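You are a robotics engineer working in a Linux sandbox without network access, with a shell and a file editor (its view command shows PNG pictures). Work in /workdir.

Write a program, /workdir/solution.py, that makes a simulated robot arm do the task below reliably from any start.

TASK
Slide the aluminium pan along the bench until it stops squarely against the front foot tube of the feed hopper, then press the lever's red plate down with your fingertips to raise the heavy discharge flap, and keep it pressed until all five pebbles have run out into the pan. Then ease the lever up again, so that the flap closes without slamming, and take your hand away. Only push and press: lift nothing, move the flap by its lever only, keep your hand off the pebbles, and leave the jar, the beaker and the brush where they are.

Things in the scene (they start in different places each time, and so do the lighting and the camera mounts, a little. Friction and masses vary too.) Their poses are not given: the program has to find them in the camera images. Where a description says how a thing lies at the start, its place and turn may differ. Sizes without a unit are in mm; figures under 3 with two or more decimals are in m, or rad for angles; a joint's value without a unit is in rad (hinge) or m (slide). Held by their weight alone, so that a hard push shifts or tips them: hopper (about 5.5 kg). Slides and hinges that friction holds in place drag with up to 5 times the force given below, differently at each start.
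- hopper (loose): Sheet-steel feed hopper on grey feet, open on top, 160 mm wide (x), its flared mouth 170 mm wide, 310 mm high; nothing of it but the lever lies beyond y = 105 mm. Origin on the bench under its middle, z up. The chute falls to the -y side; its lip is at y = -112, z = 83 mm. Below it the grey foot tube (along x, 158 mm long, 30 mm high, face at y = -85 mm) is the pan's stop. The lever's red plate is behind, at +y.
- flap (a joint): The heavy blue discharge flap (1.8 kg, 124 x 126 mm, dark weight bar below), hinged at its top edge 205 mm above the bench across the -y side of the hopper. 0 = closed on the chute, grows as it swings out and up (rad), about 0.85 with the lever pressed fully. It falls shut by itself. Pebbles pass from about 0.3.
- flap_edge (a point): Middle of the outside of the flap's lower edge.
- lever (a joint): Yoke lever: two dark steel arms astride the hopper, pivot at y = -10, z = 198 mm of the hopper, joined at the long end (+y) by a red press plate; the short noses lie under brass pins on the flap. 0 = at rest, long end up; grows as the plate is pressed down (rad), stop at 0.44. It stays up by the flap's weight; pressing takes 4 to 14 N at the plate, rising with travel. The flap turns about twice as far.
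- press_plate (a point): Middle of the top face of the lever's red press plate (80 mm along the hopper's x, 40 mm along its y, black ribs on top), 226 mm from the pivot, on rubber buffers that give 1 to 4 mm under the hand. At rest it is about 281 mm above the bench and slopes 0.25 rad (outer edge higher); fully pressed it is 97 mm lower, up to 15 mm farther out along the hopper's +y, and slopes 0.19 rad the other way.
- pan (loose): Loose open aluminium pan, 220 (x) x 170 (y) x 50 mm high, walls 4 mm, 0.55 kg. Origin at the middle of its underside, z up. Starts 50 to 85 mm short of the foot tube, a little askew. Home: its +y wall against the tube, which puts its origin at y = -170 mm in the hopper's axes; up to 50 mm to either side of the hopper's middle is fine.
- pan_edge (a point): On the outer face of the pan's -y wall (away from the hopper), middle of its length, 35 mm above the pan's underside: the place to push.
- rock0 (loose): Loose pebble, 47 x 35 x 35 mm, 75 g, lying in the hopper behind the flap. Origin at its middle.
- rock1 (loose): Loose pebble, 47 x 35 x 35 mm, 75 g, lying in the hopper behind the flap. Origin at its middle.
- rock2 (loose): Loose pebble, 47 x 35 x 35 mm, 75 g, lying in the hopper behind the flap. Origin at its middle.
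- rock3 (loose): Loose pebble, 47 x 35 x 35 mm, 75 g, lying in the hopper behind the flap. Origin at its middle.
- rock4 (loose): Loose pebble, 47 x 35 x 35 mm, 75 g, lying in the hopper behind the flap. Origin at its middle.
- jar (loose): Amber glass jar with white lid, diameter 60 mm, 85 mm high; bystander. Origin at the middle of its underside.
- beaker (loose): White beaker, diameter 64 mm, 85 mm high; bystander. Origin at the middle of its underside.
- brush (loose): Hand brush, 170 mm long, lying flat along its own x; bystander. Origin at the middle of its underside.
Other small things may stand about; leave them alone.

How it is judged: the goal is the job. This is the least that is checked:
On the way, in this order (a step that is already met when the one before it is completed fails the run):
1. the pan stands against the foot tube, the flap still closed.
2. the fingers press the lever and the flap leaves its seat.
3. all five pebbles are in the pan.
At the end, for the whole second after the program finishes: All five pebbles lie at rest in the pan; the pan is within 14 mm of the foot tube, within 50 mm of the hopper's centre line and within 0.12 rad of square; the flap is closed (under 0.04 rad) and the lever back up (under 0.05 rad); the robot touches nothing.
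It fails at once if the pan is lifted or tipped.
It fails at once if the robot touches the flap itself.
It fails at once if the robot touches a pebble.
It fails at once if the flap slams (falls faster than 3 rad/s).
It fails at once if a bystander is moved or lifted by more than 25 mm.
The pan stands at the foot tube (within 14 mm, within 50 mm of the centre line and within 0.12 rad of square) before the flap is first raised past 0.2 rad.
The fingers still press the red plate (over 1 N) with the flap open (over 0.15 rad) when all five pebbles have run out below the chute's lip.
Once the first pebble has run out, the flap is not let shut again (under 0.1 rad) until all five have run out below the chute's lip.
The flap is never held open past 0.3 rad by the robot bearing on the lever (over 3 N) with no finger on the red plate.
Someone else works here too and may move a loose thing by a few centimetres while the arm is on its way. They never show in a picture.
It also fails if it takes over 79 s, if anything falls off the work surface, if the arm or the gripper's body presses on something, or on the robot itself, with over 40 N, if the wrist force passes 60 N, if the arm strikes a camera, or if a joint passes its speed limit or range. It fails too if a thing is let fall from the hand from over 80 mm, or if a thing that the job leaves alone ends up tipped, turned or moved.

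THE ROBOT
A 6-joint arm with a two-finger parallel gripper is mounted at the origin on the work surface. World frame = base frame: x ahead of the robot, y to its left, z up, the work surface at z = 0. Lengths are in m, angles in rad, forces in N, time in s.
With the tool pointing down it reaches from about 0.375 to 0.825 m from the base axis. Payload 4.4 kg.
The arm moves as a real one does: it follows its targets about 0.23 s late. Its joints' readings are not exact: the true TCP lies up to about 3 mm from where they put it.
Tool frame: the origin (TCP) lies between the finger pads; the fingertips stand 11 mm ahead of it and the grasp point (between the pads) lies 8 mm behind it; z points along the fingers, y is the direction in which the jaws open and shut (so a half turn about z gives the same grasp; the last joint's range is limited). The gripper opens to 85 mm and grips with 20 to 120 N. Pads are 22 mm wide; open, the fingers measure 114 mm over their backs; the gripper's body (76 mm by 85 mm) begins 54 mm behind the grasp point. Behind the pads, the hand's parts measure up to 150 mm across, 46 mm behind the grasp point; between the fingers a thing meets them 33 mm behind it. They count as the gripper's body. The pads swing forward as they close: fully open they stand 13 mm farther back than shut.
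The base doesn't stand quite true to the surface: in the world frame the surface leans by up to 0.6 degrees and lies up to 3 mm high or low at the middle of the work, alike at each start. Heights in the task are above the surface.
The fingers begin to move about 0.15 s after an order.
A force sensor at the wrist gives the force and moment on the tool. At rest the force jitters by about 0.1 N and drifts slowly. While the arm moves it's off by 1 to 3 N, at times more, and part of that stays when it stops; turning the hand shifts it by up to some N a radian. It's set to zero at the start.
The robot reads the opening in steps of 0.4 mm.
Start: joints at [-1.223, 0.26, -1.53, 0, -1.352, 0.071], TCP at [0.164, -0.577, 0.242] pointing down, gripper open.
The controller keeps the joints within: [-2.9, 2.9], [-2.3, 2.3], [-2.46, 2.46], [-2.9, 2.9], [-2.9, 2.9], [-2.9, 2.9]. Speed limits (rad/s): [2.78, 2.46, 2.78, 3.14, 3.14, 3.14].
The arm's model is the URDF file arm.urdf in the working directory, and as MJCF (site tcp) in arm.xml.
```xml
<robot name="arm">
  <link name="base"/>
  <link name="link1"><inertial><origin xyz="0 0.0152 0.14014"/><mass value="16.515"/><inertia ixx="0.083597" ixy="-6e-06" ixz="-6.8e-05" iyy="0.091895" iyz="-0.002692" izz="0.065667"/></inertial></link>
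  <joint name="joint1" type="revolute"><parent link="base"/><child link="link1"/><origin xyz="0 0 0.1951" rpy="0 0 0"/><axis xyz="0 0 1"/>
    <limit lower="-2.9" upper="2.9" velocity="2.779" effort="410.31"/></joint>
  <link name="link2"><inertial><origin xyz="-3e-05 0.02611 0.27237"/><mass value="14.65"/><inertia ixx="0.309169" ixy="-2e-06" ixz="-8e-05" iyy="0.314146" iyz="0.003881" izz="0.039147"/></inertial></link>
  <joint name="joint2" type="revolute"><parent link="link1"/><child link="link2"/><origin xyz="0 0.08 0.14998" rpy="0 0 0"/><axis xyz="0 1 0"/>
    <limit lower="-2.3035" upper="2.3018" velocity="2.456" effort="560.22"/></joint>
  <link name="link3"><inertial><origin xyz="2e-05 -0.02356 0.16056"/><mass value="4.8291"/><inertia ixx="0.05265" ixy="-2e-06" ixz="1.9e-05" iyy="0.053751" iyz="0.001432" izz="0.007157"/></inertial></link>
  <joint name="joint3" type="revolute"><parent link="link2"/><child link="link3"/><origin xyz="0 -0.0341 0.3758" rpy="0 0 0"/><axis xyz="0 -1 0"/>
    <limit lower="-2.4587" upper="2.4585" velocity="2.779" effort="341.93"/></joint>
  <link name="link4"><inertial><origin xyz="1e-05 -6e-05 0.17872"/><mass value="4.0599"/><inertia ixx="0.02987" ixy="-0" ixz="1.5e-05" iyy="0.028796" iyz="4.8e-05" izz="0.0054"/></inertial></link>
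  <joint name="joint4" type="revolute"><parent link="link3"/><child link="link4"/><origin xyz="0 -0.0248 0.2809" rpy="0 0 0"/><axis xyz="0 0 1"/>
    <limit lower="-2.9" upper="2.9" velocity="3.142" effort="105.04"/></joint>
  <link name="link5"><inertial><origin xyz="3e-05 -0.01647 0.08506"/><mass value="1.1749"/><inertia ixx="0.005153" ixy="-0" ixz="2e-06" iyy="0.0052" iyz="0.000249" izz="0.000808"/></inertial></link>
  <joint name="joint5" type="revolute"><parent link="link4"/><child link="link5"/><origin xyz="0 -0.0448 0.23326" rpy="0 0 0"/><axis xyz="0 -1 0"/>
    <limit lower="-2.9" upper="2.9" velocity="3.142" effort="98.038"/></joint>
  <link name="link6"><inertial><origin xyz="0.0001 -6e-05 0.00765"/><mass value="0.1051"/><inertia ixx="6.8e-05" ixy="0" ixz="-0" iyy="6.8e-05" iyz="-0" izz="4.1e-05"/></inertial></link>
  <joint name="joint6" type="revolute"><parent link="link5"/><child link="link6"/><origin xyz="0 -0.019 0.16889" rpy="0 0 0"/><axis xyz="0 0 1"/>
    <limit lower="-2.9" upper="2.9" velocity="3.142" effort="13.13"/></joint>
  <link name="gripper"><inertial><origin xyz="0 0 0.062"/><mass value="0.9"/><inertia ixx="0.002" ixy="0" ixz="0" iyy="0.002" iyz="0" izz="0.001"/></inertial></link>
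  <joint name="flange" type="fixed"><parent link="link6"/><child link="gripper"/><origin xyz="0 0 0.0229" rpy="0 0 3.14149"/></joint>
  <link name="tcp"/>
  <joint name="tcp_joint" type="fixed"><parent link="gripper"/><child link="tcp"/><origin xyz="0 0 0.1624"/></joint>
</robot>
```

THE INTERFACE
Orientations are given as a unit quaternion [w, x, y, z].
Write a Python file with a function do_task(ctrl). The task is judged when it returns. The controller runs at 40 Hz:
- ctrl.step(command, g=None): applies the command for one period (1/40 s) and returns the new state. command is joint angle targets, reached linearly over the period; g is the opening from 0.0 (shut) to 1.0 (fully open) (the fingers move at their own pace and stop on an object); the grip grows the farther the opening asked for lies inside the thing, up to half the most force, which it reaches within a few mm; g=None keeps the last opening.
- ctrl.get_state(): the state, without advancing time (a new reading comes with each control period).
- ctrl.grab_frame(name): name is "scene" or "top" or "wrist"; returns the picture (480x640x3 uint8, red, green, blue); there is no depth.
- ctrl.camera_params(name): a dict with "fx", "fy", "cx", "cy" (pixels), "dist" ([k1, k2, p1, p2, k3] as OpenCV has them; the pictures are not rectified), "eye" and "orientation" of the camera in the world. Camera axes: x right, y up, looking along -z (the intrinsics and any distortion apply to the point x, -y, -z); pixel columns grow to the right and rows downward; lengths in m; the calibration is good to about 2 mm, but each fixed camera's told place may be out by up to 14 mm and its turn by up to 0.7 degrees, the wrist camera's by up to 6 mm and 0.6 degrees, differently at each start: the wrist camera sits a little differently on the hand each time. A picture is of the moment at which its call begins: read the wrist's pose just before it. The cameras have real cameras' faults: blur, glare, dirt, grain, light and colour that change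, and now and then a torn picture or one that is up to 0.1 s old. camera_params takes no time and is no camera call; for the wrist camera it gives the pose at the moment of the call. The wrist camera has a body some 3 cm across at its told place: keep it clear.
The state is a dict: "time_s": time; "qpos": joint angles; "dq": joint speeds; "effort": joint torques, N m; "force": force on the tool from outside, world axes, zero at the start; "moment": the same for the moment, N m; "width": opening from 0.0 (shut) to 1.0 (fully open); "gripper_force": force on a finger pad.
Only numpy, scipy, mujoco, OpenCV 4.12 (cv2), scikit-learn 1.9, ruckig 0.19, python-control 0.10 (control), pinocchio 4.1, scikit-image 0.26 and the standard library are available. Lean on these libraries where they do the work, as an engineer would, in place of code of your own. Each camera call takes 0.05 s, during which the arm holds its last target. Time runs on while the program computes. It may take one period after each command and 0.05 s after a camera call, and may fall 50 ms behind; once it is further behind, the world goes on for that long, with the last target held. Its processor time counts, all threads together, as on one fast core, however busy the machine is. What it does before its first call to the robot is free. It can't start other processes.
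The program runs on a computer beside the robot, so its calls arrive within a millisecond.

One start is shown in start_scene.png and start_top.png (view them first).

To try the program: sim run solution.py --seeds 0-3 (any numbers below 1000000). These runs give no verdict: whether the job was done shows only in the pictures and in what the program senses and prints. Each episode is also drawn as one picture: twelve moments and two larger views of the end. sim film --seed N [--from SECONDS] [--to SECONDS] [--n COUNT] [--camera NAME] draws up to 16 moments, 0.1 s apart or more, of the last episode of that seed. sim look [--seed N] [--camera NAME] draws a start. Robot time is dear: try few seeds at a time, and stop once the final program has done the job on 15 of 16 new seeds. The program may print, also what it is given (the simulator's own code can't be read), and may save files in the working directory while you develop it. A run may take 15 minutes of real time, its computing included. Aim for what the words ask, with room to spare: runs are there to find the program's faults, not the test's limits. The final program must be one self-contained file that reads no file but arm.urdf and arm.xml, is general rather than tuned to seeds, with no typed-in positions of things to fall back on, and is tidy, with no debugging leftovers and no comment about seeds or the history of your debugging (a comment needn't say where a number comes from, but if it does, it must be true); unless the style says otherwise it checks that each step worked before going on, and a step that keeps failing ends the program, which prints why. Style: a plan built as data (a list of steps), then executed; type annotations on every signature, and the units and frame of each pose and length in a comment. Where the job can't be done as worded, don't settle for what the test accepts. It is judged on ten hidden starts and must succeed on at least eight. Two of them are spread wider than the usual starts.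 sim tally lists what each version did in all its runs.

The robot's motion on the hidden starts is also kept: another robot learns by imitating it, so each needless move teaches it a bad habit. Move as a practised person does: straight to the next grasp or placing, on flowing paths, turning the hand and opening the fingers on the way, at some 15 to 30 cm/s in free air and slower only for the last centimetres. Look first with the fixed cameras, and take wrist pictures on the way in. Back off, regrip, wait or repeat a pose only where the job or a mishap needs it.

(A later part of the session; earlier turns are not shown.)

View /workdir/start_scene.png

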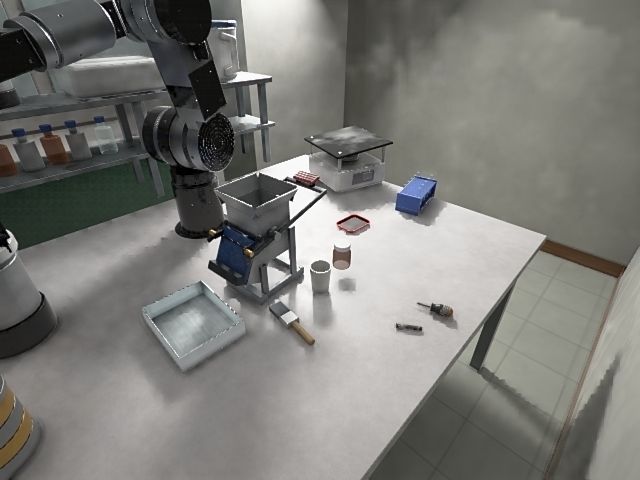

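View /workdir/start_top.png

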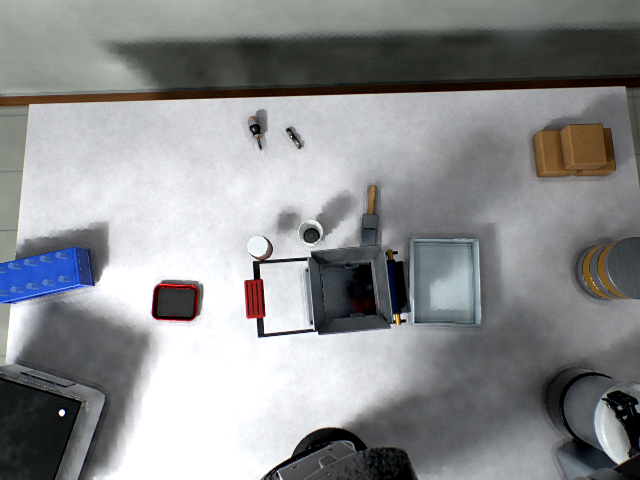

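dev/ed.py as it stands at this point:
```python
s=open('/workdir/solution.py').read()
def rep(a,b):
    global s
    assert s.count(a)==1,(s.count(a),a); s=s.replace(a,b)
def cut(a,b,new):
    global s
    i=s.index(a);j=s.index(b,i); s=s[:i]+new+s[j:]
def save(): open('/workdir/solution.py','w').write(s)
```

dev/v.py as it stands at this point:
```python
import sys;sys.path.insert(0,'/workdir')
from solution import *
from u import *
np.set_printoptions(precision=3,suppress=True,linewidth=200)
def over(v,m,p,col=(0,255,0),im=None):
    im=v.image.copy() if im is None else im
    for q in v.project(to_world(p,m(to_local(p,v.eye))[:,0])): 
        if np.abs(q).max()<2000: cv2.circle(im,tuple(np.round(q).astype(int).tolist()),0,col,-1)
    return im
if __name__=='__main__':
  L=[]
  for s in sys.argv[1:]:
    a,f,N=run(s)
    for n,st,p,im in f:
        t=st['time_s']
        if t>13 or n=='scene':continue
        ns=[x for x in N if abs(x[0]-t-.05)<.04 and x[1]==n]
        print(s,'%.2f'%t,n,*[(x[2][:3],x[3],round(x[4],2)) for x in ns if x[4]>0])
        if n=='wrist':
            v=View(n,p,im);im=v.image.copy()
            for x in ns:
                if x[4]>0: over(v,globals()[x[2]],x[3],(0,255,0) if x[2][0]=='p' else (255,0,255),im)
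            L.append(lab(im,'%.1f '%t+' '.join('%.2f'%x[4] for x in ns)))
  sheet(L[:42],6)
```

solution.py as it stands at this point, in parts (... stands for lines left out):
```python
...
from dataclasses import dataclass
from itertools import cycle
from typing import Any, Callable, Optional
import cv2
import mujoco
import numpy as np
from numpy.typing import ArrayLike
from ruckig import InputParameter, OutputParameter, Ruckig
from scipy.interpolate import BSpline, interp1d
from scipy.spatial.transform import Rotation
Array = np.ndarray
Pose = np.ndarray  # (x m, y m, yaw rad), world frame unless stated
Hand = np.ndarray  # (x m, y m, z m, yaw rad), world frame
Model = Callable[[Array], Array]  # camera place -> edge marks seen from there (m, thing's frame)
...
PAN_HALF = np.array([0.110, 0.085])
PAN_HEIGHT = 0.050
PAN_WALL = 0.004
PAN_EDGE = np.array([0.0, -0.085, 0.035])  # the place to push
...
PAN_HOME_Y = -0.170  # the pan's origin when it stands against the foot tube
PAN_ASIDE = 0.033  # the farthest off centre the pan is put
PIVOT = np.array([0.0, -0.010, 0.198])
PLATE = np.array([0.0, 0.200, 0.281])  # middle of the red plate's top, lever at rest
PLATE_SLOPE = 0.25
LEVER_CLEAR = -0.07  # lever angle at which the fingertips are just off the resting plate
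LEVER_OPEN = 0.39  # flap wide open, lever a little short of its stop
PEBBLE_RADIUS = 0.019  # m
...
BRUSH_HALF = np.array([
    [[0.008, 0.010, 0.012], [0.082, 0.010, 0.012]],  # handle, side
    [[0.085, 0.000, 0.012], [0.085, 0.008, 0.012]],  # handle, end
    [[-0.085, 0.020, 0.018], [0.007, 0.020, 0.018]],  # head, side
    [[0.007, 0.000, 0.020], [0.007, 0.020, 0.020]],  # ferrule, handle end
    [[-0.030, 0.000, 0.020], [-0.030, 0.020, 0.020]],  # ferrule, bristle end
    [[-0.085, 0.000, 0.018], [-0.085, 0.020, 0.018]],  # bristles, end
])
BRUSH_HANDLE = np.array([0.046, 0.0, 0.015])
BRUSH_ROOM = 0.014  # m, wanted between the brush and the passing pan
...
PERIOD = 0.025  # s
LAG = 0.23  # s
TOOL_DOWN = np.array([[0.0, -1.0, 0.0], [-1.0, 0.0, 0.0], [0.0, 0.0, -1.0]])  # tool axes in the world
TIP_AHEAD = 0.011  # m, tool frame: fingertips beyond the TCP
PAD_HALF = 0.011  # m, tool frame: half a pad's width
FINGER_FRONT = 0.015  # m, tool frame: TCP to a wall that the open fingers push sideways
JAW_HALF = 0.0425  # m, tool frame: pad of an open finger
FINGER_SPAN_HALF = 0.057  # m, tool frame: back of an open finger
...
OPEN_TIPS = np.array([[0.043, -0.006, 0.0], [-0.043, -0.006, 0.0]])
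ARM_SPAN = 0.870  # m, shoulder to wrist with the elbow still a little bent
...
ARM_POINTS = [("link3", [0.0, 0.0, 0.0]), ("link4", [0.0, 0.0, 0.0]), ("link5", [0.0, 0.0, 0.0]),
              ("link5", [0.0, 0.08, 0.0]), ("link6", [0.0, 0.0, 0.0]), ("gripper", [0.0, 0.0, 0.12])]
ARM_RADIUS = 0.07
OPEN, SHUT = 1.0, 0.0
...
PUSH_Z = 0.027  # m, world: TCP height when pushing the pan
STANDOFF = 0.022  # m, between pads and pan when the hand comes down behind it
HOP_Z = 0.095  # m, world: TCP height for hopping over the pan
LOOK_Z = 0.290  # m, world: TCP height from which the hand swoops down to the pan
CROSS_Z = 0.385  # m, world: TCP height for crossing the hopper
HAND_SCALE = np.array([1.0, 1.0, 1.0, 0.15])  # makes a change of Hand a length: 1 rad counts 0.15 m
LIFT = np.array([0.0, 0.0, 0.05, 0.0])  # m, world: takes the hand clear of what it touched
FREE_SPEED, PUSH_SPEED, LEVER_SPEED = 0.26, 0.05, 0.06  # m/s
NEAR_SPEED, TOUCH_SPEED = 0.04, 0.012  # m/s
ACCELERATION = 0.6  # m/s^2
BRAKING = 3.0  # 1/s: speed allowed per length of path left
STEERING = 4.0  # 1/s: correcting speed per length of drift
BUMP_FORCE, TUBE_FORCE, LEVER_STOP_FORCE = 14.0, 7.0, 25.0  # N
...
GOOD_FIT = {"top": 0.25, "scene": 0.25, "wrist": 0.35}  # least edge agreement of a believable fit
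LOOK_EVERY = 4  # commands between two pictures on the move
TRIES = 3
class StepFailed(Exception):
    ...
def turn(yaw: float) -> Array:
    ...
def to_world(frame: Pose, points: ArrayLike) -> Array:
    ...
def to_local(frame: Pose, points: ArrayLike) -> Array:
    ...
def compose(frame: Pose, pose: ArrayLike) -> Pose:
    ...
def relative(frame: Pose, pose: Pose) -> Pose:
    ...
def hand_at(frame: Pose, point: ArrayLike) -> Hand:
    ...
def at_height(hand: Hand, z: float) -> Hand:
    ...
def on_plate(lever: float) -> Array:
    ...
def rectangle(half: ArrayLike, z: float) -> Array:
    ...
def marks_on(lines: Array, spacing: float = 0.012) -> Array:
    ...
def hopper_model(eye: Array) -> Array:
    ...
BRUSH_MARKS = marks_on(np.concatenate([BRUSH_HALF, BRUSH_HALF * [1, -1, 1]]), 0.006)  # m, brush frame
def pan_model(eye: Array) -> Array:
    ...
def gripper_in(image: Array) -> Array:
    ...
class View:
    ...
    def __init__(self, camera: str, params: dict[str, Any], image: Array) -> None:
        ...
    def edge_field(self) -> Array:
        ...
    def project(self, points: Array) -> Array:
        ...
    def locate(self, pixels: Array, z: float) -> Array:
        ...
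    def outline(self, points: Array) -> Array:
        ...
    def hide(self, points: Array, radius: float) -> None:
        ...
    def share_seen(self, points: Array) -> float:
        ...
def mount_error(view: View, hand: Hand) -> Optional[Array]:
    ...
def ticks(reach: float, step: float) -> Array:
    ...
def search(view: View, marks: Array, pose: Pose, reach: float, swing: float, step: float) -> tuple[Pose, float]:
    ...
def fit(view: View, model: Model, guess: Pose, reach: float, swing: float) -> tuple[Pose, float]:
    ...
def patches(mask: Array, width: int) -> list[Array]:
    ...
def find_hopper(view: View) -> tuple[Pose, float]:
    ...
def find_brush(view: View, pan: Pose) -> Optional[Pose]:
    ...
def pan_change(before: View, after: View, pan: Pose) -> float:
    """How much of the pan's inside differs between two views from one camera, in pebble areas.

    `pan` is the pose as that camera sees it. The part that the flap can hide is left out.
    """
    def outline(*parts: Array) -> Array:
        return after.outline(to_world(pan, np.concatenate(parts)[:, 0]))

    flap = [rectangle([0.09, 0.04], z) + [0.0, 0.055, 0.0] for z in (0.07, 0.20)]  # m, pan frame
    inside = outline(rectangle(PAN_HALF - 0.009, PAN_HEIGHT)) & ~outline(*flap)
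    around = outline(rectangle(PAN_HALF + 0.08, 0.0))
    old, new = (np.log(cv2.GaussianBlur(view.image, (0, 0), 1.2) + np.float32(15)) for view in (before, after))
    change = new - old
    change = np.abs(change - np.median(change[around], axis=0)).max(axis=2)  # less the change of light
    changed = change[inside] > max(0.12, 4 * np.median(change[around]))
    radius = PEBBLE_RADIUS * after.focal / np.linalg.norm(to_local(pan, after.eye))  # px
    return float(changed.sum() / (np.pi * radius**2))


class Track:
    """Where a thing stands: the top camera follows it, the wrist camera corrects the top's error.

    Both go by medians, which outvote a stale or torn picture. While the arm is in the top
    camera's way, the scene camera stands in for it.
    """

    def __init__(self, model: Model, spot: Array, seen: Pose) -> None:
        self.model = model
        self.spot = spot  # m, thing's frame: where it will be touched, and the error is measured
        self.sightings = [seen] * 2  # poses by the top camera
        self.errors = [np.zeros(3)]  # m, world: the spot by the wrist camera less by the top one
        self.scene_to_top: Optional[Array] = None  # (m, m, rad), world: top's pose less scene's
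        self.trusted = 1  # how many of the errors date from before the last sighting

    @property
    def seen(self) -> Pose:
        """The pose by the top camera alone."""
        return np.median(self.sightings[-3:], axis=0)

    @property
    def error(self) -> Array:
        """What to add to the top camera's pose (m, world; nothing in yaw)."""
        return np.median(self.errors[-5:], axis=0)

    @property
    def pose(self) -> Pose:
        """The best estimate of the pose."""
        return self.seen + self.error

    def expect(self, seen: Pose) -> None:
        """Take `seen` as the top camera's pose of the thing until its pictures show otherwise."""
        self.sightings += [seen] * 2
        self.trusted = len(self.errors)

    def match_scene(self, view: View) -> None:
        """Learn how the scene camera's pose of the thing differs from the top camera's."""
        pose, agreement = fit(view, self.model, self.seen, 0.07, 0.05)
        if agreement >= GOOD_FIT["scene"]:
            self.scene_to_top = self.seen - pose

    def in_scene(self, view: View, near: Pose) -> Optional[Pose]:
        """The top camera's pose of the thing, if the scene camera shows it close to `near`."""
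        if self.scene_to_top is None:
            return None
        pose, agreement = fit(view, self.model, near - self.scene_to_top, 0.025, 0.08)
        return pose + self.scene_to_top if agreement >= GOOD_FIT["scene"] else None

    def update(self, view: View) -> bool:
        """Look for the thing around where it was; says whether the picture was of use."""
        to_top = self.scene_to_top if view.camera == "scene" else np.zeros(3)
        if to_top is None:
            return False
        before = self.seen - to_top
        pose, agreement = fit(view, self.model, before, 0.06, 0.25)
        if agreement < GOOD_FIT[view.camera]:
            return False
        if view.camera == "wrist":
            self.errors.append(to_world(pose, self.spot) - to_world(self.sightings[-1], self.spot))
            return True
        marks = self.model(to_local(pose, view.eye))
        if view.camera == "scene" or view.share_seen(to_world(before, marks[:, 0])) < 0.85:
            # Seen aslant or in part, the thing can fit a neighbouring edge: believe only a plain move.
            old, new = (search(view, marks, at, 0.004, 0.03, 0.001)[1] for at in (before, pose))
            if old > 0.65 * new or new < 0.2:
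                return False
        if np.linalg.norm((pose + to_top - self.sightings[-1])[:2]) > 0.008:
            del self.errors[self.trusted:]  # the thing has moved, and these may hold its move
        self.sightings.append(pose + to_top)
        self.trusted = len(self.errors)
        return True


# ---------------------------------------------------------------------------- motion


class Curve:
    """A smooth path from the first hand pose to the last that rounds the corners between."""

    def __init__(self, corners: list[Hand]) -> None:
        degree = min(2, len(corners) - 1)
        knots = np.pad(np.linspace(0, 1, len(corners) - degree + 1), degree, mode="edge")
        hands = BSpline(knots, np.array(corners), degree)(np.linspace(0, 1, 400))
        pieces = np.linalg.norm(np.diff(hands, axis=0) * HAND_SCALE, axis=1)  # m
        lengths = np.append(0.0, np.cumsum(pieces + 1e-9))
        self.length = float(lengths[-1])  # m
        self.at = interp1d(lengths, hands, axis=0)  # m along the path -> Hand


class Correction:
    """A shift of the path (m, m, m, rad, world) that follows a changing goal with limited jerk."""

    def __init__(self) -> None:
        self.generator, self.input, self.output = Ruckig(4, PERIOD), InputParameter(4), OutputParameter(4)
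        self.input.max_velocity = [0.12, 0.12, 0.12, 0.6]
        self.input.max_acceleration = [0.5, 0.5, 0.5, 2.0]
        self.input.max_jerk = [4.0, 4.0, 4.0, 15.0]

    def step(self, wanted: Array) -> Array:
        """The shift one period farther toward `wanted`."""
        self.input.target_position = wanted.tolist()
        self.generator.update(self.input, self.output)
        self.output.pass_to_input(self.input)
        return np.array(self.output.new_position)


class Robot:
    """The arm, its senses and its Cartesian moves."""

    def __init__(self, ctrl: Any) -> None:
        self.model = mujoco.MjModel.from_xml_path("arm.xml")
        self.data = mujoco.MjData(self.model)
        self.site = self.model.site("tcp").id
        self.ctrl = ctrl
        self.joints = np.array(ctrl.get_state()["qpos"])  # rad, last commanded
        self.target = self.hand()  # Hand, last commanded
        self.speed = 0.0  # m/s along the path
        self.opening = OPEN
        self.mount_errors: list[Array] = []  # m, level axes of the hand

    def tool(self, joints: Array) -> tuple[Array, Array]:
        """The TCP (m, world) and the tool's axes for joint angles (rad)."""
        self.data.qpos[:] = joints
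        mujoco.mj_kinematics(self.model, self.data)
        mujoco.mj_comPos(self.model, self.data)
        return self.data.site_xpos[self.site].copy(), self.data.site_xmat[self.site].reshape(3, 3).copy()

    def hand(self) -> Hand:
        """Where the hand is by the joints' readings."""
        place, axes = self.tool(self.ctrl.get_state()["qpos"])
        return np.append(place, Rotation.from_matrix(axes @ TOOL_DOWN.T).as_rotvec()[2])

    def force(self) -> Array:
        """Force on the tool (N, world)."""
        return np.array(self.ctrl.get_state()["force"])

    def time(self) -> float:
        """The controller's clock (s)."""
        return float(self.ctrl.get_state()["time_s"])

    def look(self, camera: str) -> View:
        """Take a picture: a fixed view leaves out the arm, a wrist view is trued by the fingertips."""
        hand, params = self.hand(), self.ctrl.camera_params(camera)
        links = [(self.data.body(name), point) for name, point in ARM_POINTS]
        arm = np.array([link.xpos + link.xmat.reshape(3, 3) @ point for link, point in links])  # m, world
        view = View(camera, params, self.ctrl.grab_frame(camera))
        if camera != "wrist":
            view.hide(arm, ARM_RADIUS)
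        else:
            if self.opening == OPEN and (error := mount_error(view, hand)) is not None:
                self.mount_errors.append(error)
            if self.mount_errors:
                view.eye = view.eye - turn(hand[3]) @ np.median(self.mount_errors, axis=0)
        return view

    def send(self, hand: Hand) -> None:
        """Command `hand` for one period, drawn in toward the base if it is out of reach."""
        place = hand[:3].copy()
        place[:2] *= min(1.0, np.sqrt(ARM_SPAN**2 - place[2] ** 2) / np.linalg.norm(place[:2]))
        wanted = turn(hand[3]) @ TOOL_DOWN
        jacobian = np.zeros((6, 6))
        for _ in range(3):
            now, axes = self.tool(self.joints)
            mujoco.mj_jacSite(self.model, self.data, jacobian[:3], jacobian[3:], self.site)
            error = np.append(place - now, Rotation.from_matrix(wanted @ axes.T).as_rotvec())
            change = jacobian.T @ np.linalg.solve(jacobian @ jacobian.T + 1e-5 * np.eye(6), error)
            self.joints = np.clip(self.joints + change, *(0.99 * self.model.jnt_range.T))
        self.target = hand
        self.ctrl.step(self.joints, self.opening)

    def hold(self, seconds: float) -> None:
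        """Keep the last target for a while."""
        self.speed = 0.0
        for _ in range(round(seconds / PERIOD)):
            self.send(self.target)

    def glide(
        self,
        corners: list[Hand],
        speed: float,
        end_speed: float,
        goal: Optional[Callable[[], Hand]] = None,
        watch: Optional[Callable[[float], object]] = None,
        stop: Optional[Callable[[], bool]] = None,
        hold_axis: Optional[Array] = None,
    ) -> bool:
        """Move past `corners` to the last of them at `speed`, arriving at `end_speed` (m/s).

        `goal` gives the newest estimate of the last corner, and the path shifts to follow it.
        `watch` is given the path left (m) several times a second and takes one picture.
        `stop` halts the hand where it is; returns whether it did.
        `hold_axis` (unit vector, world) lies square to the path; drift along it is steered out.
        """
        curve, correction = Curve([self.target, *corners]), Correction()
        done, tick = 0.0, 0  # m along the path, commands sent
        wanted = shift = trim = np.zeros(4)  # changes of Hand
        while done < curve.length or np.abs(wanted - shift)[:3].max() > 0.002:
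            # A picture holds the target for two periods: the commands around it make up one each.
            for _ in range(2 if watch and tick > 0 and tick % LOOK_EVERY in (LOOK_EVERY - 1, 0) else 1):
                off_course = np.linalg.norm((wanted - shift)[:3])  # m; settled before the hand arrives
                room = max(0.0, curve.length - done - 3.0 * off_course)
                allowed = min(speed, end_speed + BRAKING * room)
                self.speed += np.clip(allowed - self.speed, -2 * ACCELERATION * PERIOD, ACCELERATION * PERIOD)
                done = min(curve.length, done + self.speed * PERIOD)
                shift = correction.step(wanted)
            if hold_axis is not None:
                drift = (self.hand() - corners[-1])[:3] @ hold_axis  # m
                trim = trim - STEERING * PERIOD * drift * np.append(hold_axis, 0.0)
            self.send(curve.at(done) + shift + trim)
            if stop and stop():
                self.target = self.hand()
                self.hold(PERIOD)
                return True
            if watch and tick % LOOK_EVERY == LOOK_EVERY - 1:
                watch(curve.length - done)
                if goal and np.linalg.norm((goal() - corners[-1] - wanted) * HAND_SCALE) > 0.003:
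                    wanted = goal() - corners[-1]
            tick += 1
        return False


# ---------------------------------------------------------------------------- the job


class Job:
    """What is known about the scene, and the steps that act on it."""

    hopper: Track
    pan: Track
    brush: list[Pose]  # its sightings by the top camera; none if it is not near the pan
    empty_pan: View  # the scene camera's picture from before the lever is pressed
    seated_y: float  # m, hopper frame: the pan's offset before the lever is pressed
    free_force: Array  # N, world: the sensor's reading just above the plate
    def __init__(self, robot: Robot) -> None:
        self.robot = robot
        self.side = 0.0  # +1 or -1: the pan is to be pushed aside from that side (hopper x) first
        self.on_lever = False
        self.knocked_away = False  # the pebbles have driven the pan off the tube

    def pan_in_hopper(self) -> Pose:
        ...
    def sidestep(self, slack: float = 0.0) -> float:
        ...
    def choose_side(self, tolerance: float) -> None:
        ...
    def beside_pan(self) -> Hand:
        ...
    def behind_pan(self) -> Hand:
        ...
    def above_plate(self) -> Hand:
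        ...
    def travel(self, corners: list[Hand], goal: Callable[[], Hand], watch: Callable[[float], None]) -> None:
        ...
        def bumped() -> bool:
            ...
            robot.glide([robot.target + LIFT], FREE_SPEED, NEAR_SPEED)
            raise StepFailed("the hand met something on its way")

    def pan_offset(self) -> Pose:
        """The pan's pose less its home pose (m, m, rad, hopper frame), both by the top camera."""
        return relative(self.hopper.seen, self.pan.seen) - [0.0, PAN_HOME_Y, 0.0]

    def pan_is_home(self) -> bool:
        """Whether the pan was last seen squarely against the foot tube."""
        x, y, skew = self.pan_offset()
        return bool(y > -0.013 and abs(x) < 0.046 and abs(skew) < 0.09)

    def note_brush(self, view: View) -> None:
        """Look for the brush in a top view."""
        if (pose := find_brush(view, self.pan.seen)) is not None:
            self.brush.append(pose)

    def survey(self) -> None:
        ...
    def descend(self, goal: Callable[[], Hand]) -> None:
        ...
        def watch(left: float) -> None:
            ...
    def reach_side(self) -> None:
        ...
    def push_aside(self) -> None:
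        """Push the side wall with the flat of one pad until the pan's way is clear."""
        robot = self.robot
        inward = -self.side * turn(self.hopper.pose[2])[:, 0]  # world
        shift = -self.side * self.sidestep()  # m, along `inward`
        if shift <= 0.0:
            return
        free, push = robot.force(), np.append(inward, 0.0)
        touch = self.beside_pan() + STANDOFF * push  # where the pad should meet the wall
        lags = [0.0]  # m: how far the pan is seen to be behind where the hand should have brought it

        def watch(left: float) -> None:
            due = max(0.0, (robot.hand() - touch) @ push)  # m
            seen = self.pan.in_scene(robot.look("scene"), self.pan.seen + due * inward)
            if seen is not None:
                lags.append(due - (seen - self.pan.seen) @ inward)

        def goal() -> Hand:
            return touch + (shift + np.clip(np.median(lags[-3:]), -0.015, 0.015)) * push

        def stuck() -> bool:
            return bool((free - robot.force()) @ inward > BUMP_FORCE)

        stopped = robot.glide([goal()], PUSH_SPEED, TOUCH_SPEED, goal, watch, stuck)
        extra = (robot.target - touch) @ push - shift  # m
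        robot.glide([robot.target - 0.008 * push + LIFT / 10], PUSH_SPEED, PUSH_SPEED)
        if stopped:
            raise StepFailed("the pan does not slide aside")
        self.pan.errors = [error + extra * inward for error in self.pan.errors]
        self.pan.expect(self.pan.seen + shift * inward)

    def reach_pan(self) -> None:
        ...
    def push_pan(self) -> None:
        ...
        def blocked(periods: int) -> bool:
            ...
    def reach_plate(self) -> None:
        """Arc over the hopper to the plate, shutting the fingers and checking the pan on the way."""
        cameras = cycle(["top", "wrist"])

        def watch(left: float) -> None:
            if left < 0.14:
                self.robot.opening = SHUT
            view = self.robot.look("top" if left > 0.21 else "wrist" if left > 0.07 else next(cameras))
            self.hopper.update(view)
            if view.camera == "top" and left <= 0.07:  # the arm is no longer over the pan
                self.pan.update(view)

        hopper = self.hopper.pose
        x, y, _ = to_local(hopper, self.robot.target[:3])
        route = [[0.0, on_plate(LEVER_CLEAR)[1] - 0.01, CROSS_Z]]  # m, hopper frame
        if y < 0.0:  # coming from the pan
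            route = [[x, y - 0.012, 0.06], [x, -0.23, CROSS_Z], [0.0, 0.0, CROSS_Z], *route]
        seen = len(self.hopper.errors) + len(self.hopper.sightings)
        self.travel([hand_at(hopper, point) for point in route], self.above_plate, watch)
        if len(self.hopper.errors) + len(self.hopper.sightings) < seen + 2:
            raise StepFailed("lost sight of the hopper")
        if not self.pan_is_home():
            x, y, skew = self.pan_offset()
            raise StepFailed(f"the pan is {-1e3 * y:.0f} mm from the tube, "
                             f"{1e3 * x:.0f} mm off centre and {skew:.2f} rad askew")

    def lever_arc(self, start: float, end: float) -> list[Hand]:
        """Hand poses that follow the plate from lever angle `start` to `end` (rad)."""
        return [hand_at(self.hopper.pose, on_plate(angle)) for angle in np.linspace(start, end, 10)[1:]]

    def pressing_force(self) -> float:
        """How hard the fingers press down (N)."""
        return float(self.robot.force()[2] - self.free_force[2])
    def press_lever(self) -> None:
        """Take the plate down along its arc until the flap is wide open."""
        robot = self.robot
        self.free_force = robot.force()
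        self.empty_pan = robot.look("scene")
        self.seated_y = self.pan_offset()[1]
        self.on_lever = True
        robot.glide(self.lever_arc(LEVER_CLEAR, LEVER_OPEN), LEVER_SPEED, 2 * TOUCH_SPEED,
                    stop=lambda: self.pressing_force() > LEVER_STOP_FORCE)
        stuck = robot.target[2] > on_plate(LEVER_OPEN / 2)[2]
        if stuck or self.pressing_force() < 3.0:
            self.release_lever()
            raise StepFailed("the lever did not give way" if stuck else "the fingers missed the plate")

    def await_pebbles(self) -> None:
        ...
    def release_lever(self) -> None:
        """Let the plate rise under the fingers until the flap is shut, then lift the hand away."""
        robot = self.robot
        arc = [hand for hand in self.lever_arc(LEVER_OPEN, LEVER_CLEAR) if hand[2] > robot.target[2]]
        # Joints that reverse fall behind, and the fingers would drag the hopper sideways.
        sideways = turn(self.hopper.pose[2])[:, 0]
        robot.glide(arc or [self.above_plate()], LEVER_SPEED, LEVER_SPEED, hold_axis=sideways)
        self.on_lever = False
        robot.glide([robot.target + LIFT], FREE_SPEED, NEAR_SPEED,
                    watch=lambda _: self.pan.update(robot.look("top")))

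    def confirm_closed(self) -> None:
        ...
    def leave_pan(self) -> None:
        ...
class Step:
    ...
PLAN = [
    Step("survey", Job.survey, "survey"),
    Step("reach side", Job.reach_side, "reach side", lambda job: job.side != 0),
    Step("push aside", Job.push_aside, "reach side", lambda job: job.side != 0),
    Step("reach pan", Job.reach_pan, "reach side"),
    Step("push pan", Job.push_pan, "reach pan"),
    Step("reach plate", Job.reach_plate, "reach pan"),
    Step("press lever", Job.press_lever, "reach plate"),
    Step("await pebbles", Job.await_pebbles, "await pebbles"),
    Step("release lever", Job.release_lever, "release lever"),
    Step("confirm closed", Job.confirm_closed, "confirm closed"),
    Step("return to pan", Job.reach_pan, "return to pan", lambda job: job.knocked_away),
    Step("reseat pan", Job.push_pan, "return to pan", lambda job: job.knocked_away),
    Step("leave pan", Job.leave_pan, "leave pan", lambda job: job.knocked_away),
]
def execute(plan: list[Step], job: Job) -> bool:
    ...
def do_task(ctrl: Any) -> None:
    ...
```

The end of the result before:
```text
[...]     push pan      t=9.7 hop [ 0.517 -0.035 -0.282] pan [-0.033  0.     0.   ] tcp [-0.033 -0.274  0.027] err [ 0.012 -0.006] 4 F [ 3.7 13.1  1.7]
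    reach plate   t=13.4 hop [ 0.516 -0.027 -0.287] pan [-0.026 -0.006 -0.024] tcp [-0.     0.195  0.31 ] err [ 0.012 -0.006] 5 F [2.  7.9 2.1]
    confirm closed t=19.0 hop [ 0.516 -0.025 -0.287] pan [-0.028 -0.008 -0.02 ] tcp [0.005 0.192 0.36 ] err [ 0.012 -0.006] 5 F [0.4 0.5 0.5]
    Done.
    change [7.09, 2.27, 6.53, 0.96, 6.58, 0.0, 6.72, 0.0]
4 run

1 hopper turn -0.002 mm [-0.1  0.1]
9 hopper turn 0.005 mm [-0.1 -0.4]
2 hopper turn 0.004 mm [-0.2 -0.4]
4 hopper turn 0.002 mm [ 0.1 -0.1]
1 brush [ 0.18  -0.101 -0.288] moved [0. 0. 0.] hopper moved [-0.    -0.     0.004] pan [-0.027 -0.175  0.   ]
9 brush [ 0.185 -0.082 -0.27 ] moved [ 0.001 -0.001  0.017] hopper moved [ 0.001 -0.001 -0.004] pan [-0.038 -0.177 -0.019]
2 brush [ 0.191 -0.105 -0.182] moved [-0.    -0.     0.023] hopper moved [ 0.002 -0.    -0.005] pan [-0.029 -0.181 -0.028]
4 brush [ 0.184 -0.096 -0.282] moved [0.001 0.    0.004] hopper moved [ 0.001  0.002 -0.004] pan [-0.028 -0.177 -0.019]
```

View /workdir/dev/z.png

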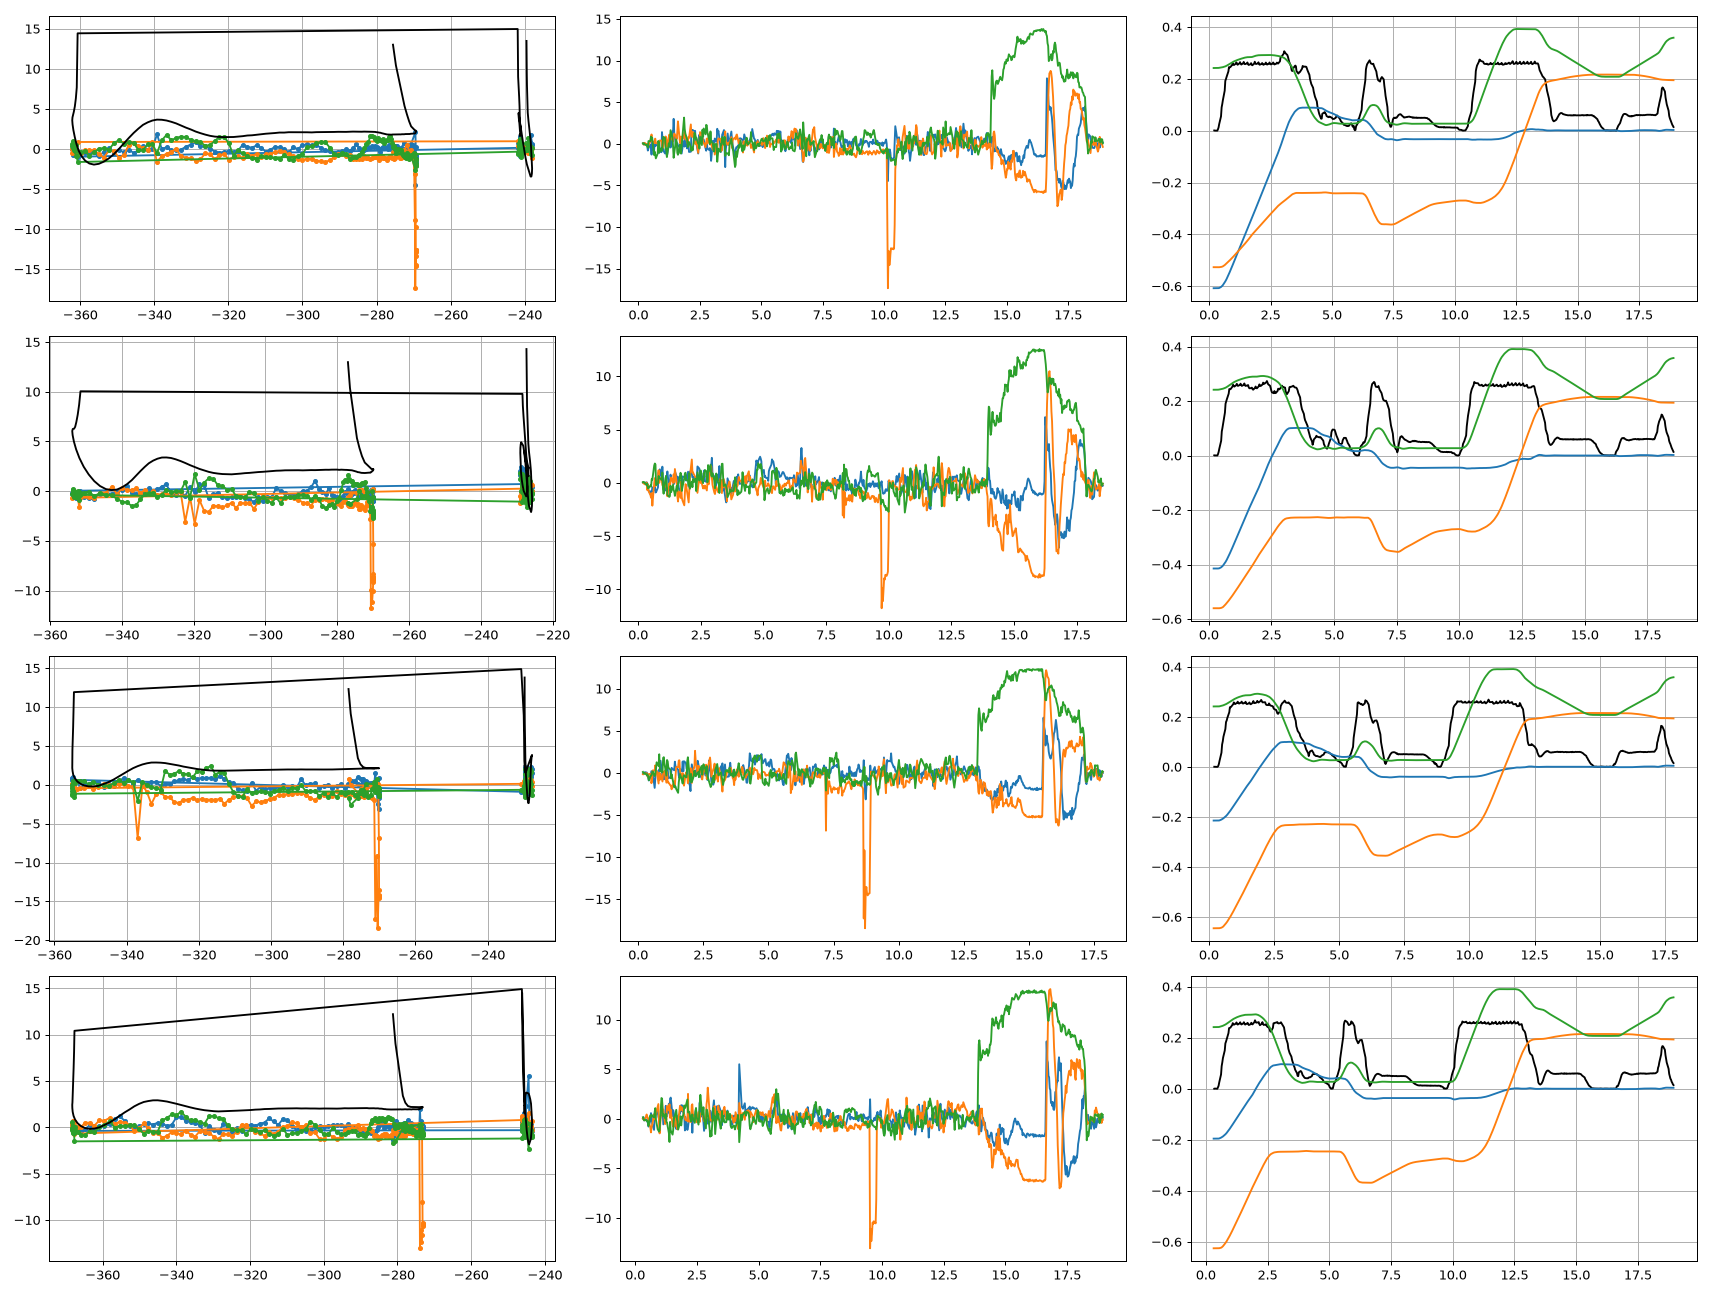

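```bash
cd /workdir/dev; python3 - <<'E'
from ed import *
cut('    def in_scene','    def update','')
rep('# ---------------------------------------------------------------------------- motion','''class Slide:
    """Measures how far the pushed pan slides, in steps too small to jump to a neighbouring edge."""

    def __init__(self, view: View, near: Pose, direction: Array) -> None:
        self.direction = direction  # unit vector, world
        self.start = self.pose = fit(view, pan_model, near, 0.02, 0.05)[0]  # as this camera sees it
        self.marks = pan_model(to_local(self.start, view.eye))

    def measure(self, view: View, most: float) -> float:
        """The whole slide so far (m), given that it has grown by at most `most` (m) since the last view."""
        halfway = self.pose + most / 2 * self.direction
        self.pose, _ = search(view, self.marks, halfway, abs(most) / 2 + 0.003, 0.015, 0.001)
        return float((self.pose - self.start) @ self.direction)


# ---------------------------------------------------------------------------- motion''')
cut('        lags = [0.0]','        def stuck','''        to_top = self.pan.scene_to_top
        slide = None if to_top is None else Slide(robot.look("scene"), self.pan.seen - to_top, inward)
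        depths = [-STANDOFF]  # m: how far the hand was past `touch` at each picture
        lags = [0.0]  # m: how far the pan was behind where the hand should have brought it

        def watch(left: float) -> None:
            if slide:
                depths.append((robot.hand() - touch) @ push)
                lags.append(max(0.0, depths[-1]) - slide.measure(robot.look("scene"), depths[-1] - depths[-2]))

        def goal() -> Hand:
            return touch + (shift + np.clip(np.median(lags[-3:]), -0.010, 0.010)) * push

''')
cut('    def pan_is_home','    def note_brush','''    def check_pan_home(self) -> None:
        """Fail unless the pan, felt to meet the foot tube, still shows squarely against it.

        A gap that shows unchanged after a second push is the top camera's own error.
        """
        x, y, skew = self.pan_offset()
        seated = y > -0.016 or abs(y - self.seated_y) < 0.004
        self.seated_y = y
        if not seated or abs(x) > 0.046 or abs(skew) > 0.09:
            raise StepFailed(f"the pan is {-1e3 * y:.0f} mm from the tube, "
                             f"{1e3 * x:.0f} mm off centre and {skew:.2f} rad askew")

''')
cut('        if not self.pan_is_home():','\n    def lever_arc','        self.check_pan_home()\n')
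rep("    seated_y: float  # m, hopper frame: the pan's offset before the lever is pressed\n",'')
rep("        self.seated_y = self.pan_offset()[1]\n",'')
rep("        self.on_lever = False\n        self.knocked","        self.seated_y = 0.0  # m, hopper frame: the pan's offset as seen after the last push home\n        self.on_lever = False\n        self.knocked")
save()
E
cat > e13.py <<'E'
from v import *
class C:
    def get_state(s):return s.f[1]
    def camera_params(s,n):return s.f[2]
    def grab_frame(s,n):return s.f[3]
for s,t0,t1 in((1,4.4,5.9),(9,3.9,6.0),(2,3.6,5.2),(4,3.5,5.1)):
    a,f,N=run(s);c=C();c.f=f[0];R=Robot(c);p0=[x[3] for x in N if x[1]=='scene'][0];h=np.median([x[3] for x in N if x[1]=='top' and x[2][0]=='h' and x[4]>.3],0);d=-turn(h[2])[:,0];S=None;o=[]
    for x in f:
        if x[0]=='scene' and t0<x[1]['time_s']<t1:
            c.f=x;v=R.look('scene');k=R.hand()[:3]@d
            if S is None:S=Slide(v,p0,d);k0=kl=k
            else:o.append('%.0f:%.0f'%((k-k0)*1e3,S.measure(v,k-kl)*1e3));kl=k
    print(s,*o)
E
python3 e13.py
```

```text
1 3:1 12:1 18:1 24:0 31:-0 38:7 41:11
9 3:-0 12:-2 22:-1 27:-1 31:7 42:15 55:28 62:36 70:42 79:51 83:56
2 4:-0 12:-0 18:-1 23:4 31:12 39:19 46:27 51:31
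4 4:1 12:1 18:0 23:-0 31:8 40:12 47:22 51:30
```

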